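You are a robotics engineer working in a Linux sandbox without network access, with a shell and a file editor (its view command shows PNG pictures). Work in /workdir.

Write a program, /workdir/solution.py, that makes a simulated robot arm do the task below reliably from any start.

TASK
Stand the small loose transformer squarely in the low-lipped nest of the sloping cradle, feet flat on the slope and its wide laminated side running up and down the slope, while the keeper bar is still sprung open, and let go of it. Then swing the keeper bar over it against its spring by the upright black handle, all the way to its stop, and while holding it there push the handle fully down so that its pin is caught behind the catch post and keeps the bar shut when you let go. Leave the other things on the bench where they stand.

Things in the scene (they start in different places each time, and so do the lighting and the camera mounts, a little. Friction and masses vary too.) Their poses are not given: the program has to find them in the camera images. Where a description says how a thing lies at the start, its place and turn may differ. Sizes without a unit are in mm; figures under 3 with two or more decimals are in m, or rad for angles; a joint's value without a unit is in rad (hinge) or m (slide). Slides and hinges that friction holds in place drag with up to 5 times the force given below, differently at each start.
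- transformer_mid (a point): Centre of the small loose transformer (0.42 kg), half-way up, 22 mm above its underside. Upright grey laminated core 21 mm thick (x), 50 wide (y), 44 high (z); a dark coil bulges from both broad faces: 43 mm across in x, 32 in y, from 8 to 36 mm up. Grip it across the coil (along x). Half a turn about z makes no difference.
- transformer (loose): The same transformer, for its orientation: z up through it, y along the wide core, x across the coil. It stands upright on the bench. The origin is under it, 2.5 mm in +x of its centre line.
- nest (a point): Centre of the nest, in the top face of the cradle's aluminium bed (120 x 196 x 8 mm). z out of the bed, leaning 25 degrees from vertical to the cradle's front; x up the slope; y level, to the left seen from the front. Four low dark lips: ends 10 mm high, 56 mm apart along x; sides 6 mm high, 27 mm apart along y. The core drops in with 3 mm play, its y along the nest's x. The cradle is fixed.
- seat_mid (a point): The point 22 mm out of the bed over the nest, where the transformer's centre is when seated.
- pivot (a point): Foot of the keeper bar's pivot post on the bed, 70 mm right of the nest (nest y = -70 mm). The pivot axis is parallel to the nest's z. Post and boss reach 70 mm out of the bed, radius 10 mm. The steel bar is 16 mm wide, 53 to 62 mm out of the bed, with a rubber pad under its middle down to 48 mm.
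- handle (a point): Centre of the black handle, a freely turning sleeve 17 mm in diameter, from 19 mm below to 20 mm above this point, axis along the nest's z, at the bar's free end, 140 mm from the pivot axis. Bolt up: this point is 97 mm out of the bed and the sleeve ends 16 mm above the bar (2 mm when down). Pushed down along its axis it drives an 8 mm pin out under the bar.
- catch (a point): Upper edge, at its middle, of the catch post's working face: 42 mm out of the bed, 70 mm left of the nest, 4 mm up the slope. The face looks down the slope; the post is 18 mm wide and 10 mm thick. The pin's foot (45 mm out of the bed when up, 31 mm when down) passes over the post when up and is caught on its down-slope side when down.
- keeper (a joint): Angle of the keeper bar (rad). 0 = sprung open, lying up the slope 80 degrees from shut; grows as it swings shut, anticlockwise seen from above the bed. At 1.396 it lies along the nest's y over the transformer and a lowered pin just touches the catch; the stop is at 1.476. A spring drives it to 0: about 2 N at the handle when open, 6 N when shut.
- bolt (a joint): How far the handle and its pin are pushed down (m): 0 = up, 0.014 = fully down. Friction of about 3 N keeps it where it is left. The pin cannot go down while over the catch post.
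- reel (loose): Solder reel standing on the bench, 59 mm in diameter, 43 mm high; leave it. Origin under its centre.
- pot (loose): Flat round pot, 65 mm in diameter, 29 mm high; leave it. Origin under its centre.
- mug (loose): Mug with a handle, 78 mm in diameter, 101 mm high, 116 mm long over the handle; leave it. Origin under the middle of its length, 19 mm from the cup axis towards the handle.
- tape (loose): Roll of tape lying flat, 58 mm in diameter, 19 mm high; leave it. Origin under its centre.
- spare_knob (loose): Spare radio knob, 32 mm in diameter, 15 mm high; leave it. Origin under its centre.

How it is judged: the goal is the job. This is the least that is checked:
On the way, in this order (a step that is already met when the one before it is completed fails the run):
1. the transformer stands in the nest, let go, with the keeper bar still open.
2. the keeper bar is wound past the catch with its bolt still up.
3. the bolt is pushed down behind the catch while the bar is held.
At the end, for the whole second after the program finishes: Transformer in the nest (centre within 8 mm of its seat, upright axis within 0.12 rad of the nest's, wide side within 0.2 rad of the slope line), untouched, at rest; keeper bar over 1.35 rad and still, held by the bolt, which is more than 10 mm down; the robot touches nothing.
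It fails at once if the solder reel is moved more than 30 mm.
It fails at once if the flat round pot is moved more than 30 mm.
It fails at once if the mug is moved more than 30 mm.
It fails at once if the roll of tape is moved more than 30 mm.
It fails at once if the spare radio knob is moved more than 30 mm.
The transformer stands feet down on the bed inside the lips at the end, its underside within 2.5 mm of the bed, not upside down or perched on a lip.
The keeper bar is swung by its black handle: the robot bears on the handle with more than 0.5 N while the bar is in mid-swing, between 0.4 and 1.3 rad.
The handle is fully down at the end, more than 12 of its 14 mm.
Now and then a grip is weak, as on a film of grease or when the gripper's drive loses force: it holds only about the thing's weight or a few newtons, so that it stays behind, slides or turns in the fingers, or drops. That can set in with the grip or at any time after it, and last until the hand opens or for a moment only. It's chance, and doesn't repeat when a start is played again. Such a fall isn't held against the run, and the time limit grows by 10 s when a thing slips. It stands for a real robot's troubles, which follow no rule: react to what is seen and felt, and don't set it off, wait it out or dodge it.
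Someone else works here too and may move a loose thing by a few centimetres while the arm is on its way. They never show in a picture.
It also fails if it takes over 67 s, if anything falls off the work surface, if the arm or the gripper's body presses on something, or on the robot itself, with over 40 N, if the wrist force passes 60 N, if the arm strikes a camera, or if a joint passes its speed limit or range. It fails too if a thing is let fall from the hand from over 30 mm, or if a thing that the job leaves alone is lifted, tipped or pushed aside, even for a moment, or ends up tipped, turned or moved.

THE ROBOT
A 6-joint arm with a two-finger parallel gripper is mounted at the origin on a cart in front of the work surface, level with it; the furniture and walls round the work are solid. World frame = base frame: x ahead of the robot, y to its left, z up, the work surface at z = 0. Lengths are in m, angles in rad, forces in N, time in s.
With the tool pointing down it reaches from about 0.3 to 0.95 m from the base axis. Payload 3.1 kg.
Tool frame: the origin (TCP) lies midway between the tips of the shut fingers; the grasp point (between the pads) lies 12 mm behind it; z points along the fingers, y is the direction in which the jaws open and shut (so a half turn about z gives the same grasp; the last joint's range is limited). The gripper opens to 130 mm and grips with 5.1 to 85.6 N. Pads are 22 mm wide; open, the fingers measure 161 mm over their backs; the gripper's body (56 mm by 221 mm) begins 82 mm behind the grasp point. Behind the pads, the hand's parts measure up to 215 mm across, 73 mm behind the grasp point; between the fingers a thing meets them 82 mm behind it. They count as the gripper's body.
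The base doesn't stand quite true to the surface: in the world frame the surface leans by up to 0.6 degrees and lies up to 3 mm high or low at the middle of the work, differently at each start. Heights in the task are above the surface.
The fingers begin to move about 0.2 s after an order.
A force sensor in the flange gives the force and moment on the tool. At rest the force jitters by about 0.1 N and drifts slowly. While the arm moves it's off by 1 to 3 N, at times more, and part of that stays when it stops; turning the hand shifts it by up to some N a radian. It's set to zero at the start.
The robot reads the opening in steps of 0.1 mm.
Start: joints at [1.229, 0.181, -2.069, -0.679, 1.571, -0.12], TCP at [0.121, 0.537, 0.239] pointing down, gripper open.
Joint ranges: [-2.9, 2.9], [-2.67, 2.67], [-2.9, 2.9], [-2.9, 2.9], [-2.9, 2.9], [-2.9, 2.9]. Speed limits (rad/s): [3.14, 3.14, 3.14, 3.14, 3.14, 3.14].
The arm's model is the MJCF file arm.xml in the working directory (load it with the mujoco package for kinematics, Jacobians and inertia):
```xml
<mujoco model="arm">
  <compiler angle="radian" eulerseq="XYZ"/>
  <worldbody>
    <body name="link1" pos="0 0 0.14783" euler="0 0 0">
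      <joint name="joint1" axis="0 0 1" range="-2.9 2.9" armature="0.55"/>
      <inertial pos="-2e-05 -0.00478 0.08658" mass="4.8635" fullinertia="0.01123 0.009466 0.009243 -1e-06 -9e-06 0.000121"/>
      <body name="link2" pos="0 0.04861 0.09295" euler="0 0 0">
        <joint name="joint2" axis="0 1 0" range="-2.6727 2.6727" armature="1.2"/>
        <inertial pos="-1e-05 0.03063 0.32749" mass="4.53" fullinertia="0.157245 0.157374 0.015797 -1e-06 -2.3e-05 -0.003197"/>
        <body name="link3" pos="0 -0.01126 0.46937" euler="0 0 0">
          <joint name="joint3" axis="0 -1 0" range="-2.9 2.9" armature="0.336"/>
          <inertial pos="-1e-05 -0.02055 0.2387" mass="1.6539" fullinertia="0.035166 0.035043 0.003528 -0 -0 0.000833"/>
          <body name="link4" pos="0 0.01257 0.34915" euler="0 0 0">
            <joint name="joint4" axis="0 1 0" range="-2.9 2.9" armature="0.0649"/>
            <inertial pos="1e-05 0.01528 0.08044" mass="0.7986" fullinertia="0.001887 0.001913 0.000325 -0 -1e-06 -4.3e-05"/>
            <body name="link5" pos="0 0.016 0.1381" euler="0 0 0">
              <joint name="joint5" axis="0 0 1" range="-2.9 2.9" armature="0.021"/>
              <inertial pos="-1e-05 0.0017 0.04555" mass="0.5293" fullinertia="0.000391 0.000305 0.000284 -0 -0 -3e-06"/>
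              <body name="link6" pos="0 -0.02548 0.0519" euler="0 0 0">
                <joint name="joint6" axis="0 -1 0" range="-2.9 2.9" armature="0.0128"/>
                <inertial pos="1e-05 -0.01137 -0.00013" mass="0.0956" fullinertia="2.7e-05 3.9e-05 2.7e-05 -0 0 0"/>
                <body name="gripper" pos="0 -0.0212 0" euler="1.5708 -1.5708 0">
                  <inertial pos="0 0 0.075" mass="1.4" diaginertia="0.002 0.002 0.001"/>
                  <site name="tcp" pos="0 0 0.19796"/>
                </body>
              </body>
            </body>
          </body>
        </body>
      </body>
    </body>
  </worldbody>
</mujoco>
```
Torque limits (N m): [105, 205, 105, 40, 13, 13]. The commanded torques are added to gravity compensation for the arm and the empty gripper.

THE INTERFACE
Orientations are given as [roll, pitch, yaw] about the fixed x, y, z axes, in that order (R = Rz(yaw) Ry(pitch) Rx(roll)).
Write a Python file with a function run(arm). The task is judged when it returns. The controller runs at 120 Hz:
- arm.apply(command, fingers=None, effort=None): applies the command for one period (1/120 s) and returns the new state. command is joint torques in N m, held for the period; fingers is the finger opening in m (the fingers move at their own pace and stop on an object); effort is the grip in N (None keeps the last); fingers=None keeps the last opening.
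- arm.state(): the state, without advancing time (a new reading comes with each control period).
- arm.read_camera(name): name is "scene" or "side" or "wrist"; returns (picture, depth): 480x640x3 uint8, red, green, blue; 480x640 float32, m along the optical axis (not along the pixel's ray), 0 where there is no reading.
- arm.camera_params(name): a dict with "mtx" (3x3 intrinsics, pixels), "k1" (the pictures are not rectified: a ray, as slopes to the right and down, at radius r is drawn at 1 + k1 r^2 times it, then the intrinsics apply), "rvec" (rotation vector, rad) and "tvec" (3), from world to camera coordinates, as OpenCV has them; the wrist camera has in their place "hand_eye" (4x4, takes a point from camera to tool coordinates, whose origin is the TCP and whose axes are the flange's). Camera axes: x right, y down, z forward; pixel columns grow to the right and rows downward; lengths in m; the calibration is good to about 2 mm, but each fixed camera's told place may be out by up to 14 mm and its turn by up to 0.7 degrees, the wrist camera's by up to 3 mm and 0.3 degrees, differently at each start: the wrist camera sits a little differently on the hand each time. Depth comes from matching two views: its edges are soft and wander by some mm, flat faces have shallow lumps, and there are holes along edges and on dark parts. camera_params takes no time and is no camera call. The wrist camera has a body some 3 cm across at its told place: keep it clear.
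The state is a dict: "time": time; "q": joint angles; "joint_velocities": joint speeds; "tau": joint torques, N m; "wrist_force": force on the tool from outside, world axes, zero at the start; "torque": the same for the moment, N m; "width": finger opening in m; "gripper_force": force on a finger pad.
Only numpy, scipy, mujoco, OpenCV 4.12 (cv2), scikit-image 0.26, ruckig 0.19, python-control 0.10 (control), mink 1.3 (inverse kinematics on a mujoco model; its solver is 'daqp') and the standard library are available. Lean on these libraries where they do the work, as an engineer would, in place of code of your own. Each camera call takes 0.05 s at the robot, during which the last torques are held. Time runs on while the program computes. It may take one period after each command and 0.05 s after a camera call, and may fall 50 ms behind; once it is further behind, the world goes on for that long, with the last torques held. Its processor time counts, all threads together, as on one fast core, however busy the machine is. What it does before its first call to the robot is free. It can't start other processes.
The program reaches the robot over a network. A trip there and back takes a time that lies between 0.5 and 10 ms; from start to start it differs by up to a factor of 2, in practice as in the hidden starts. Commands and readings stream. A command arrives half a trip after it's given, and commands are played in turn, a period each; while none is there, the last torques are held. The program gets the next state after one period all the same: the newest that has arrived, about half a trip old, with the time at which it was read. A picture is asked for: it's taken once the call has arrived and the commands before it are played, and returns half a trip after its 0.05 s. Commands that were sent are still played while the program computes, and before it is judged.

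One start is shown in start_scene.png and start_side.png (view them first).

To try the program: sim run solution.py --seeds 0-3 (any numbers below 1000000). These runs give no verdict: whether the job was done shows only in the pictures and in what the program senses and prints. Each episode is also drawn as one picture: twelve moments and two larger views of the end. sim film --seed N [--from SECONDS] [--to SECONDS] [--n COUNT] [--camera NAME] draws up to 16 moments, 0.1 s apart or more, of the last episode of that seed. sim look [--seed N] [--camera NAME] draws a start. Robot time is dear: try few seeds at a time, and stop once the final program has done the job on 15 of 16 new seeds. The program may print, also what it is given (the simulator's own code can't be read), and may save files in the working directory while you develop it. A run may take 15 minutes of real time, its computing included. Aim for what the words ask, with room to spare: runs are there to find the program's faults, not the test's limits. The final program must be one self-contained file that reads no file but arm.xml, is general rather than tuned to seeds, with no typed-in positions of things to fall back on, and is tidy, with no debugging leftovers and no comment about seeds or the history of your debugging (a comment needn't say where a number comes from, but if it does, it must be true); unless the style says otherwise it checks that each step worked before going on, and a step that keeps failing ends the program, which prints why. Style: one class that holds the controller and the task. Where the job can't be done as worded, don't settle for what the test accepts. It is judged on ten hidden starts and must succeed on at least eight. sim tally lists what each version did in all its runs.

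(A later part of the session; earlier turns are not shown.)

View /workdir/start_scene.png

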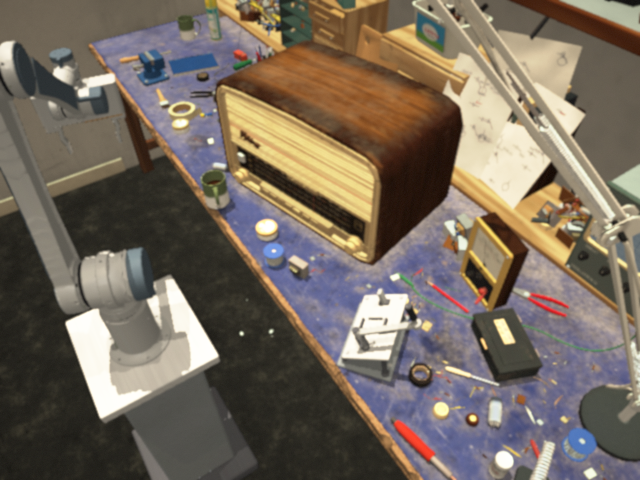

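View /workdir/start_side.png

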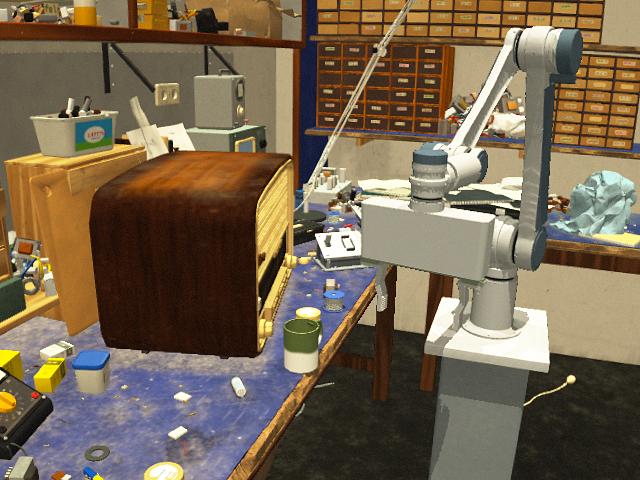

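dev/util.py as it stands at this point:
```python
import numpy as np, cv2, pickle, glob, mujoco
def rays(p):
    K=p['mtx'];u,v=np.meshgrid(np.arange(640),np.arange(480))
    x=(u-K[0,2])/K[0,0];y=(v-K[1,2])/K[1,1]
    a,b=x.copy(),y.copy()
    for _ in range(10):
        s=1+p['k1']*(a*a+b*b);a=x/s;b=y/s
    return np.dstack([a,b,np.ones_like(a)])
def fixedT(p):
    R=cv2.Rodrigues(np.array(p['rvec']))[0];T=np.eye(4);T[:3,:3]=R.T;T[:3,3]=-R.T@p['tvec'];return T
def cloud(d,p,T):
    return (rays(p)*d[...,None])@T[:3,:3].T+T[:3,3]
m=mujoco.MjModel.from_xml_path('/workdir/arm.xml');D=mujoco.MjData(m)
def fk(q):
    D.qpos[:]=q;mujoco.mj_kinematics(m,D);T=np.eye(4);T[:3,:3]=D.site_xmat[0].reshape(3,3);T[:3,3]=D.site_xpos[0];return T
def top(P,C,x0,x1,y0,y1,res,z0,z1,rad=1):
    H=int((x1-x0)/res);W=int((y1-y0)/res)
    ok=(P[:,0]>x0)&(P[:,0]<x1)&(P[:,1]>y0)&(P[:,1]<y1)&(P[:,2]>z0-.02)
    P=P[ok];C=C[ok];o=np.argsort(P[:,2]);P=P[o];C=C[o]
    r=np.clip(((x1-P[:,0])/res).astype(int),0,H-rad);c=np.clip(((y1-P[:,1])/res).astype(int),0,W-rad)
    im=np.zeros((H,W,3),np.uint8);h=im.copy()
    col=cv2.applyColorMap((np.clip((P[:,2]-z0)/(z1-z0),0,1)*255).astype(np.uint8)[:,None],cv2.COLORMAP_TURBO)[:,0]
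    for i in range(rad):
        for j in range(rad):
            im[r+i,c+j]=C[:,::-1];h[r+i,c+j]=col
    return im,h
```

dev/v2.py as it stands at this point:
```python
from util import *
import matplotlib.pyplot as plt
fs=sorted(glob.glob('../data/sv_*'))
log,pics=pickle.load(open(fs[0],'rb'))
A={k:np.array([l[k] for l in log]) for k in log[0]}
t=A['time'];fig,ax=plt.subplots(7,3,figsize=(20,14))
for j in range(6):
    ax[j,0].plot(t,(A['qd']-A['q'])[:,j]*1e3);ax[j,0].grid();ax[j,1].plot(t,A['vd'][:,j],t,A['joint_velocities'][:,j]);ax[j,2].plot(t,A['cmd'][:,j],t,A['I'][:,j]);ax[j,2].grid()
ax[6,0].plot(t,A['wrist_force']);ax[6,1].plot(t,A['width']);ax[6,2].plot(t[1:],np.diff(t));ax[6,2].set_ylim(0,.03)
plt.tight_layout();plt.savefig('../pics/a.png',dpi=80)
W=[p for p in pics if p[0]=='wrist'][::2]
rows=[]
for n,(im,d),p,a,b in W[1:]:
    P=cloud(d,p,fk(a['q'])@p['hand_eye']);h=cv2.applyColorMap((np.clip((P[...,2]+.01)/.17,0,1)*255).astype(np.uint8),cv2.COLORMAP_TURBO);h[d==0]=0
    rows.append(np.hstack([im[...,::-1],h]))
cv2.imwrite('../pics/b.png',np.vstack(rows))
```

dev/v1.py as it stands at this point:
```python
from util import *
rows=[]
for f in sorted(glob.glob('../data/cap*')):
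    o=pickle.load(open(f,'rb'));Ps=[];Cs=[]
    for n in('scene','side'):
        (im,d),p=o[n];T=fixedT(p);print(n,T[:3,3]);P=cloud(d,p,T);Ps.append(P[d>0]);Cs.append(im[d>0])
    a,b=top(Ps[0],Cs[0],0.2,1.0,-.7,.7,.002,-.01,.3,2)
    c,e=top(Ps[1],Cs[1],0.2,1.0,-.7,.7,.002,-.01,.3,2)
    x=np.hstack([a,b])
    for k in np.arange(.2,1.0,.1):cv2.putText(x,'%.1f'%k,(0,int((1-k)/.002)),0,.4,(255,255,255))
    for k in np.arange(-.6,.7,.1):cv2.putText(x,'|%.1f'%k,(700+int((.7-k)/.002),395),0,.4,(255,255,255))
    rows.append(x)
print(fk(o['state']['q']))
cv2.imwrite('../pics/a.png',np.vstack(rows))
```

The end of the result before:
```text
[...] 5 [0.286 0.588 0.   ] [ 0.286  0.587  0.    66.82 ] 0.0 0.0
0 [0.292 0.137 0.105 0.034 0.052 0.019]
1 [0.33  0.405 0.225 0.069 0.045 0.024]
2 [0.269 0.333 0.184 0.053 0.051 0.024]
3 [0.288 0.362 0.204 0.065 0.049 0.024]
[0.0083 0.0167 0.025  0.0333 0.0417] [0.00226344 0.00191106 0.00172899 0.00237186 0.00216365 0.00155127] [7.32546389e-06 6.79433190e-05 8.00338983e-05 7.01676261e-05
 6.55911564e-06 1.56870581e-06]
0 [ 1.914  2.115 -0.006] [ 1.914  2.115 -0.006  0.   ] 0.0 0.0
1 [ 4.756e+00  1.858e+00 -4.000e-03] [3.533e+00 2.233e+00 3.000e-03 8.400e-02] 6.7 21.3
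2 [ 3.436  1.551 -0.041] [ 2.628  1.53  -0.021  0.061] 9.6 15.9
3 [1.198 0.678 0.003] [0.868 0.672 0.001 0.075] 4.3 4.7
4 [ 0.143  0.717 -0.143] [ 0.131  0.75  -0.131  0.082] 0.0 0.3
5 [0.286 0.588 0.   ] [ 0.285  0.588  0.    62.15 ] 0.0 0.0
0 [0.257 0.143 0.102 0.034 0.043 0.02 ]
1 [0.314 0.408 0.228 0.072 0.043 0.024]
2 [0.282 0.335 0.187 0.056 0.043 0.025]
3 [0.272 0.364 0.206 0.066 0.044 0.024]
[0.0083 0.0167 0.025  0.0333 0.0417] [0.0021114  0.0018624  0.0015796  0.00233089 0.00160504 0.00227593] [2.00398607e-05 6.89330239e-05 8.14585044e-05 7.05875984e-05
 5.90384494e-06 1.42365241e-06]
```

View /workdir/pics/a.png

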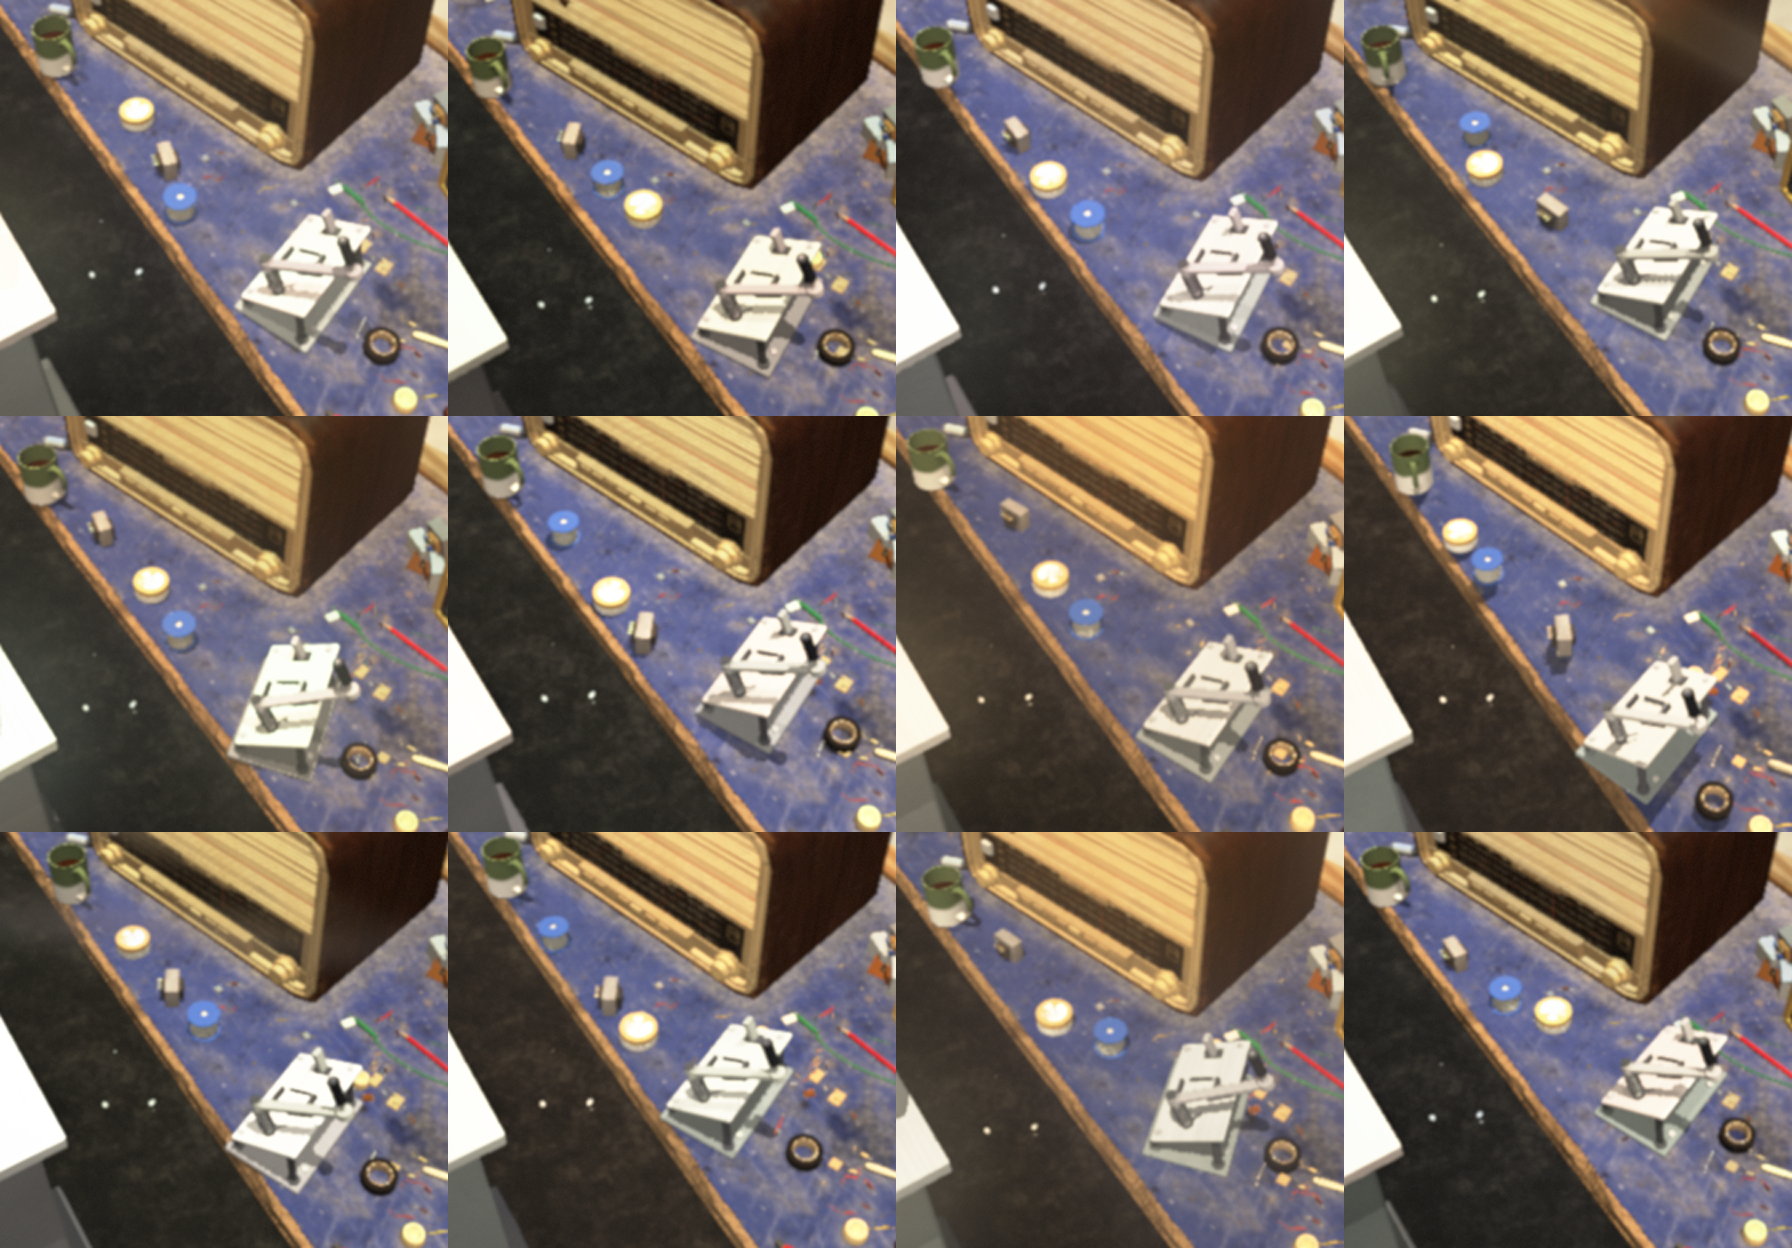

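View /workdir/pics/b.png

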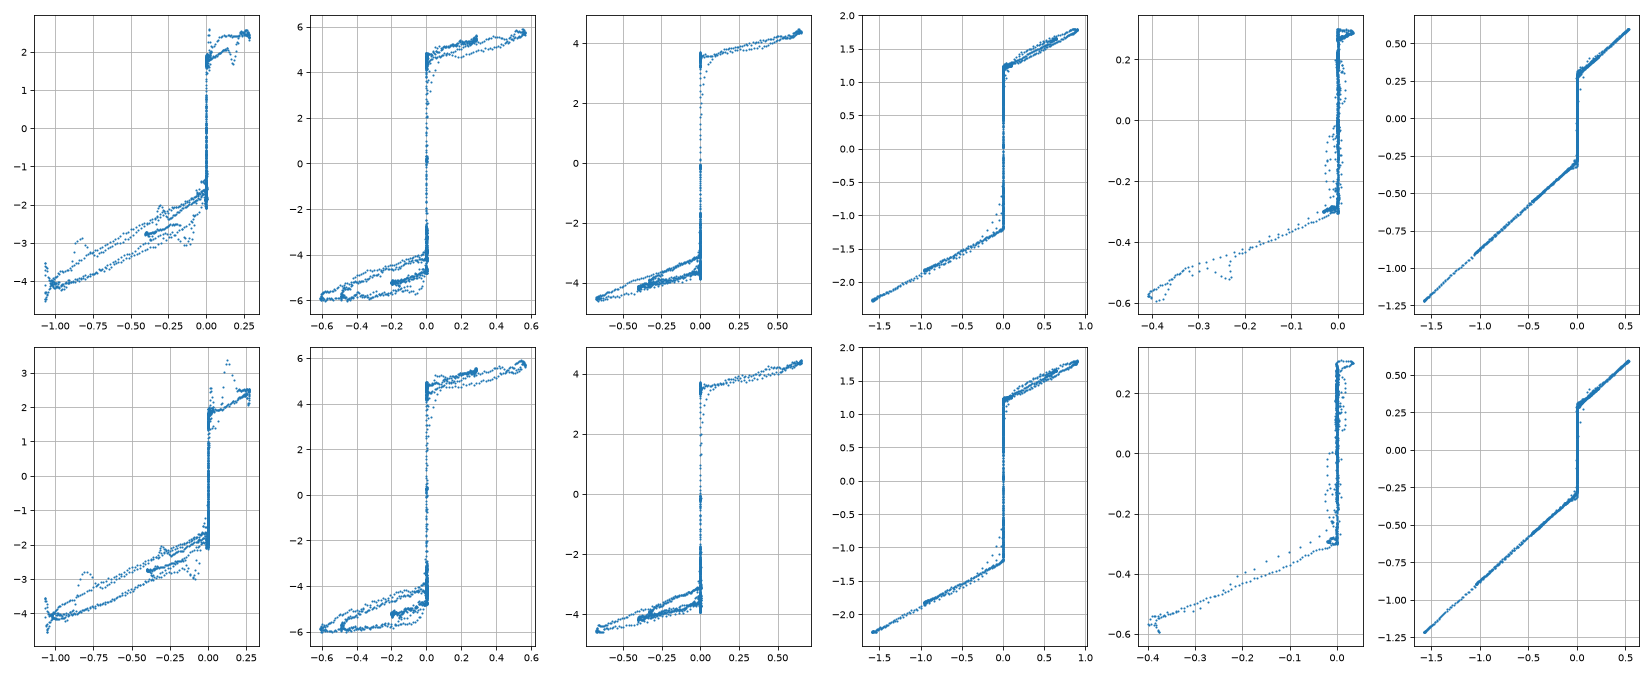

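```bash
cd /workdir/dev; cat > v4.py <<'E'
from util import *
import matplotlib.pyplot as plt
fs=sorted(glob.glob('../data/sv_*'))
fig,ax=plt.subplots(2,3,figsize=(22,14))
for k,f in enumerate(fs):
    log,pics=pickle.load(open(f,'rb'))
    W=[p for p in pics if p[0]=='wrist'][::2]
    Ps=[]
    for n,(im,d),p,a,b in W:
        T=fk(a['q']);P=cloud(d,p,T@p['hand_eye']);Pt=cloud(d,p,p['hand_eye']);Ps.append(P[(d>0)&(Pt[...,2]>.01)][::3])
    P=np.vstack(Ps);P=P[(P[:,2]>-.02)&(P[:,0]>.3)&(P[:,0]<.75)];P=P[np.argsort(P[:,2])]
    ax[k,0].scatter(-P[:,1],P[:,0],c=P[:,2],s=.3,cmap='turbo',vmin=0,vmax=.2);ax[k,0].set_aspect('equal');ax[k,0].grid();ax[k,0].set_xlim(-.45,.55)
    for n,(im,d),p,a,b in pics[:2]:
        S=cloud(d,p,fixedT(p))[d>0];S=S[(abs(S[:,1]-.15)<.2)&(S[:,0]>.3)&(S[:,0]<.75)&(S[:,2]>-.03)]
        ax[k,1].plot(S[:,0]+.235*(S[:,1]-.15),S[:,2],'.',ms=1)
    S=P[abs(P[:,1]-.15)<.2];ax[k,1].plot(S[:,0]+.235*(S[:,1]-.15),S[:,2],'.',ms=1);ax[k,1].grid();ax[k,1].set_aspect('equal')
    for n,(im,d),p,a,b in W[1:4]:
        Pt=cloud(d,p,p['hand_eye'])[d>0];Pt=Pt[Pt[:,2]<.02]
        ax[k,2].plot(Pt[:,1-k],Pt[:,2],'.',ms=1)
    ax[k,2].set_aspect('equal');ax[k,2].grid()
plt.tight_layout();plt.savefig('../pics/a.png',dpi=85)
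log,pics=pickle.load(open(fs[0],'rb'))
S=[p for p in pics if p[0]=='side']
cv2.imwrite('../pics/b.png',np.vstack([np.hstack([cv2.resize(s[1][0][20:320,230:630,::-1],None,fx=2,fy=2,interpolation=cv2.INTER_CUBIC) for s in r]) for r in (S[1:3],S[4:6])]))
E
python v4.py
```

View /workdir/pics/a.png

View /workdir/pics/b.png

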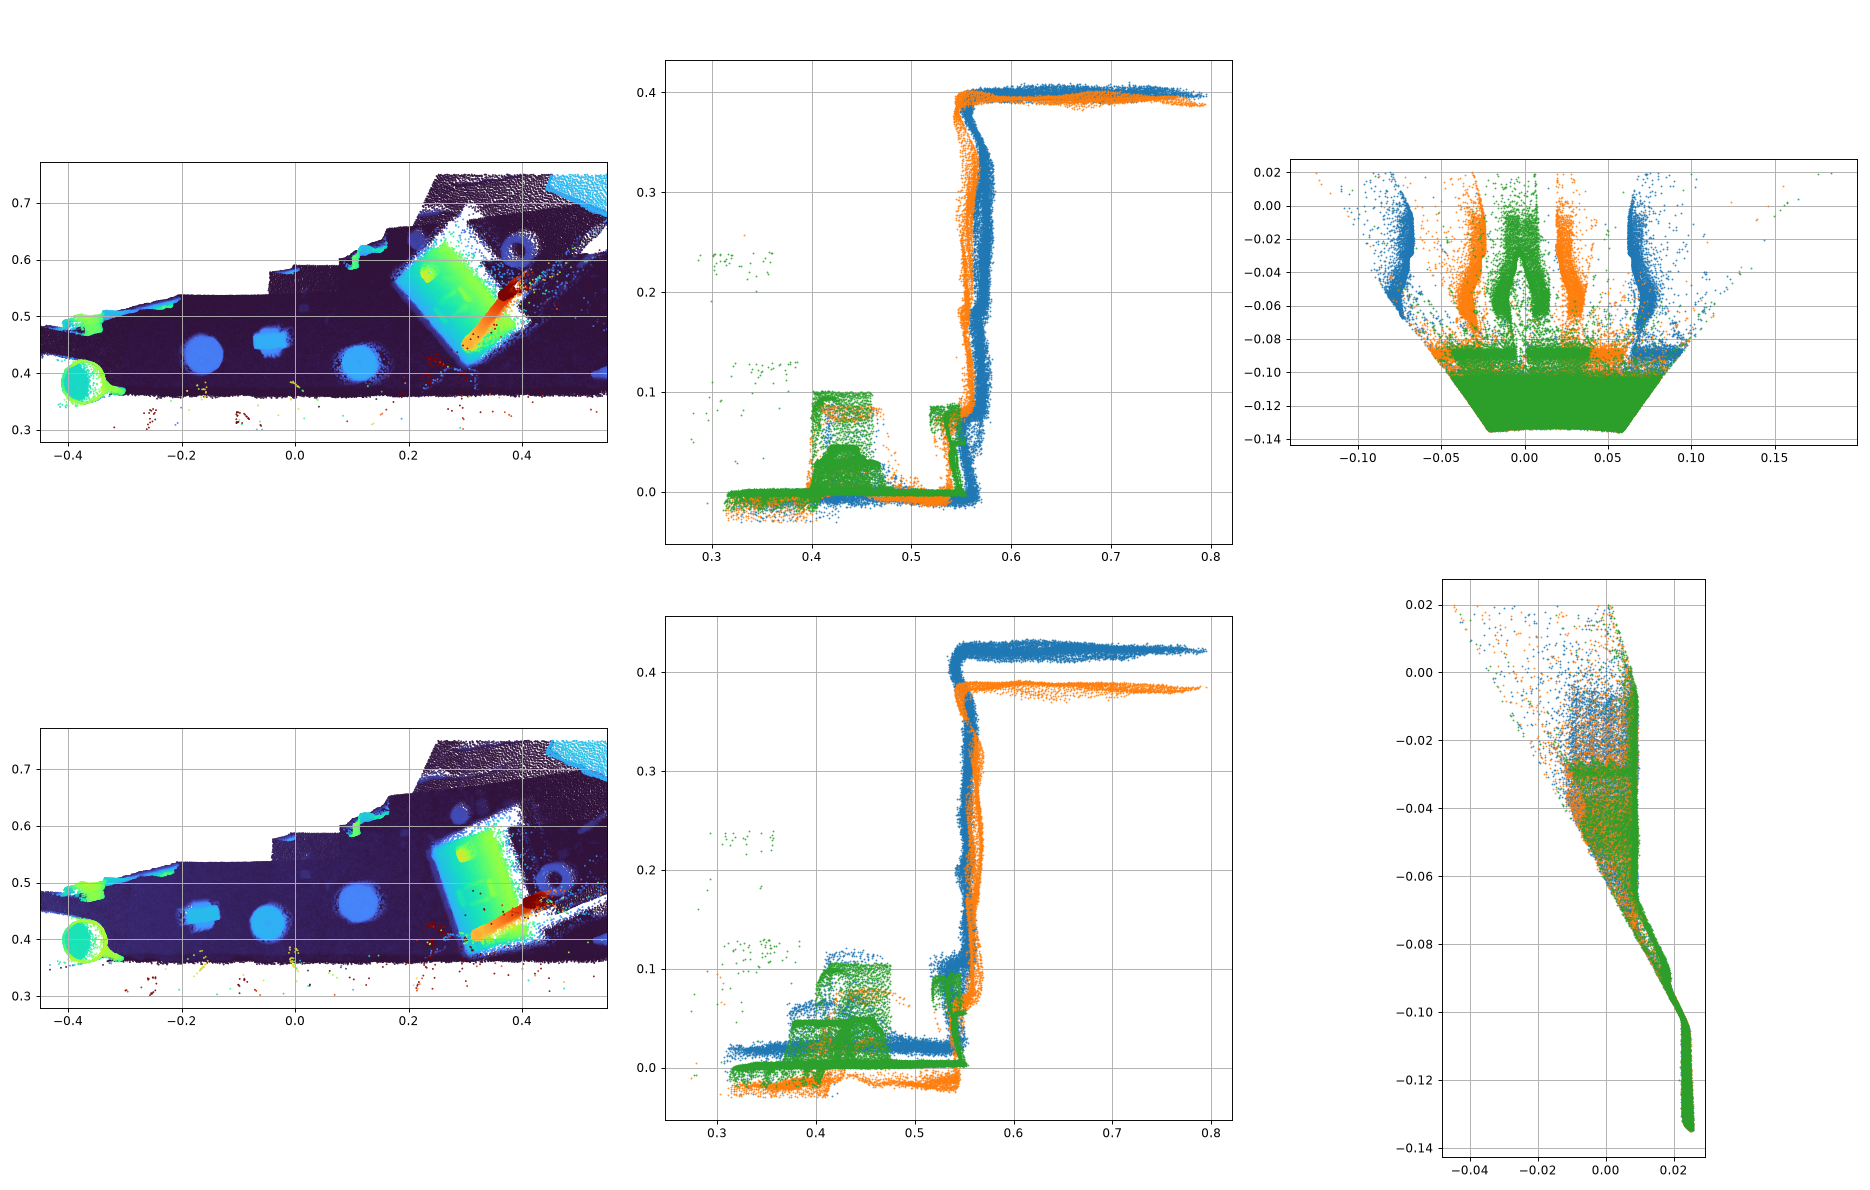

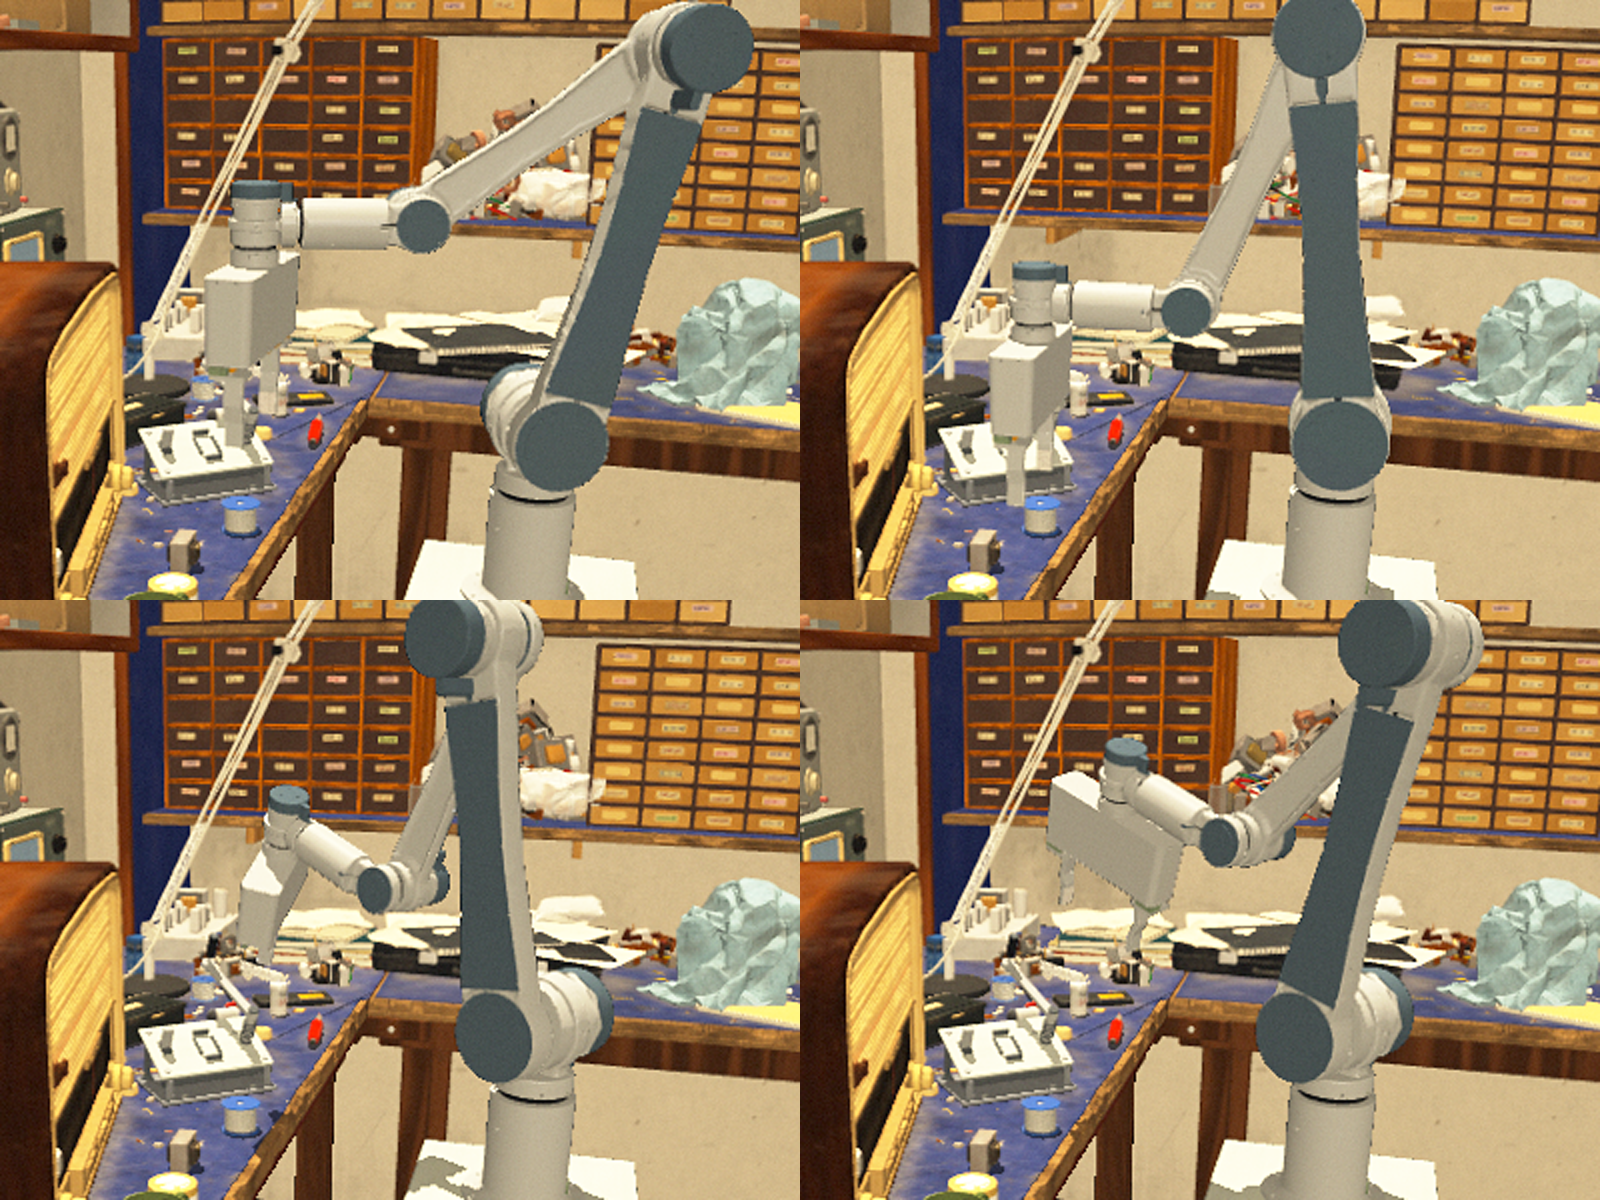

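```bash
cd /workdir/dev; cat > v5.py <<'E'
from util import *
import matplotlib.pyplot as plt
rng=np.random.default_rng(0)
def plane(P):
    c=P.mean(0);n=np.linalg.eigh(np.cov((P-c).T))[1][:,0];return c,n*np.sign(n[2])
def bed(P):
    P=P[(P[:,2]>.02)&(P[:,2]<.13)&(P[:,1]<-.17)];S=P[::20];best=0
    for _ in range(500):
        a,b,c=S[rng.integers(len(S),size=3)];n=np.cross(b-a,c-a);n/=np.linalg.norm(n)+1e-12;n*=np.sign(n[2])
        if abs(np.degrees(np.arccos(n[2]))-25)<4:
            k=(abs((S-a)@n)<.002).sum()
            if k>best:best=k;C,N=a,n
    for _ in range(4):
        I=P[(abs((P-C)@N)<.0015)];I=I[np.linalg.norm(I-np.median(I,0),axis=1)<.13];C,N=plane(I)
    x=np.array([0,0,1.])-N*N[2];x/=np.linalg.norm(x);T=np.eye(4);T[:3,:3]=np.c_[x,np.cross(N,x),N];T[:3,3]=C
    return T
fs=sorted(glob.glob('../data/sv_*'))
fig,ax=plt.subplots(3,4,figsize=(22,16))
for k,f in enumerate(fs):
    log,pics=pickle.load(open(f,'rb'))
    W=[p for p in pics if p[0]=='wrist']
    T0=None
    for i in (6,7,8,9,4):
        n,(im,d),p,a,b=W[i];P=cloud(d,p,fk(a['q'])@p['hand_eye']);T=bed(P[d>0])
        if T0 is None:T0=T
        print(k,i,np.degrees(np.arccos(T[2,2])),np.degrees(np.arctan2(T[1,0],T[0,0])),(np.linalg.inv(T0)@T)[2,3],T[:3,3])
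        if i in(6,7,8):
            L=(P[d>0]-T0[:3,3])@T0[:3,:3]*1e3;ok=(abs(L[:,2])<130)&(abs(L[:,0]-40)<130)&(abs(L[:,1])<120);o=np.argsort(L[ok,2]);L=L[ok][o];C=im[d>0][ok][o]
            ax[i-6,2*k].scatter(-L[:,1],L[:,0],c=L[:,2],s=4,cmap='turbo',vmin=-5,vmax=10,lw=0)
            ax[i-6,2*k+1].scatter(-L[:,1],L[:,0],c=C/255,s=4,lw=0)
    n,(im,d),p,a,b=W[2];P=cloud(d,p,fk(a['q'])@p['hand_eye'])[d>0];c,n=plane(P[(abs(P[:,2])<.008)&(P[:,0]>.38)]);print('bench',c,n)
for a in ax.flat:a.set_aspect('equal');a.grid(alpha=.3)
plt.tight_layout();plt.savefig('../pics/a.png',dpi=88)
rows=[]
for k,f in enumerate(fs):
    log,pics=pickle.load(open(f,'rb'))
    W=[p for p in pics if p[0]=='wrist'];r=[]
    for i in(2,3):
        n,(im,d),p,a,b=W[i];P=cloud(d,p,fk(a['q'])@p['hand_eye']);h=cv2.applyColorMap((np.clip((P[...,2]+.005)/.055,0,1)*255).astype(np.uint8),cv2.COLORMAP_TURBO);h[d==0]=0
        u=[350,190][k];sl=np.s_[60:200,u-80:u+80]
        if i==2:r.append(im[sl][...,::-1])
        r.append(h[sl])
    rows.append(cv2.resize(np.hstack(r),None,fx=3.5,fy=3.5,interpolation=0))
cv2.imwrite('../pics/b.png',np.vstack(rows))
E
python v5.py
```

View /workdir/pics/a.png

View /workdir/pics/b.png

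```text
0 6 24.65576574485244 -50.834905288211786 2.7755575615628914e-17 [ 0.5314766  -0.27466713  0.06893921]
0 7 24.687839615222256 -50.88095154181604 -1.3745681085752803e-05 [ 0.53101683 -0.27475157  0.06882086]
0 8 24.690145592440132 -51.084878237792296 -3.921719994914863e-06 [ 0.52746064 -0.27609586  0.06827917]
0 9 24.610304682025777 -50.99458853740804 3.79884799255048e-05 [ 0.52774526 -0.27636334  0.06850298]
0 4 24.699341286505387 -50.46816484136046 0.0014646930075841724 [ 0.51844612 -0.283918    0.07006565]
bench [4.65661944e-01 6.08035292e-02 3.55740642e-06] [9.64071606e-03 2.16007673e-04 9.99953504e-01]
1 6 24.467698096998532 -71.0048634473747 2.7755575615628914e-17 [ 0.49323092 -0.32039372  0.07127778]
1 7 24.47117165090577 -70.98670861042359 -1.9613150475938923e-07 [ 0.49279518 -0.32042654  0.07122714]
1 8 24.585655896152442 -71.66196789270083 -0.0005106890967885858 [ 0.48682258 -0.32092441  0.06999589]
1 9 24.622667429360504 -71.60060347406046 -0.000540930781855492 [ 0.48745428 -0.32060318  0.06991801]
1 4 24.534602490501015 -70.82269748221091 0.0006373255303597503 [ 0.49274607 -0.32399532  0.07345582]
bench [0.46307551 0.06390332 0.00326308] [ 7.28524342e-04 -8.86075111e-03  9.99960477e-01]
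```

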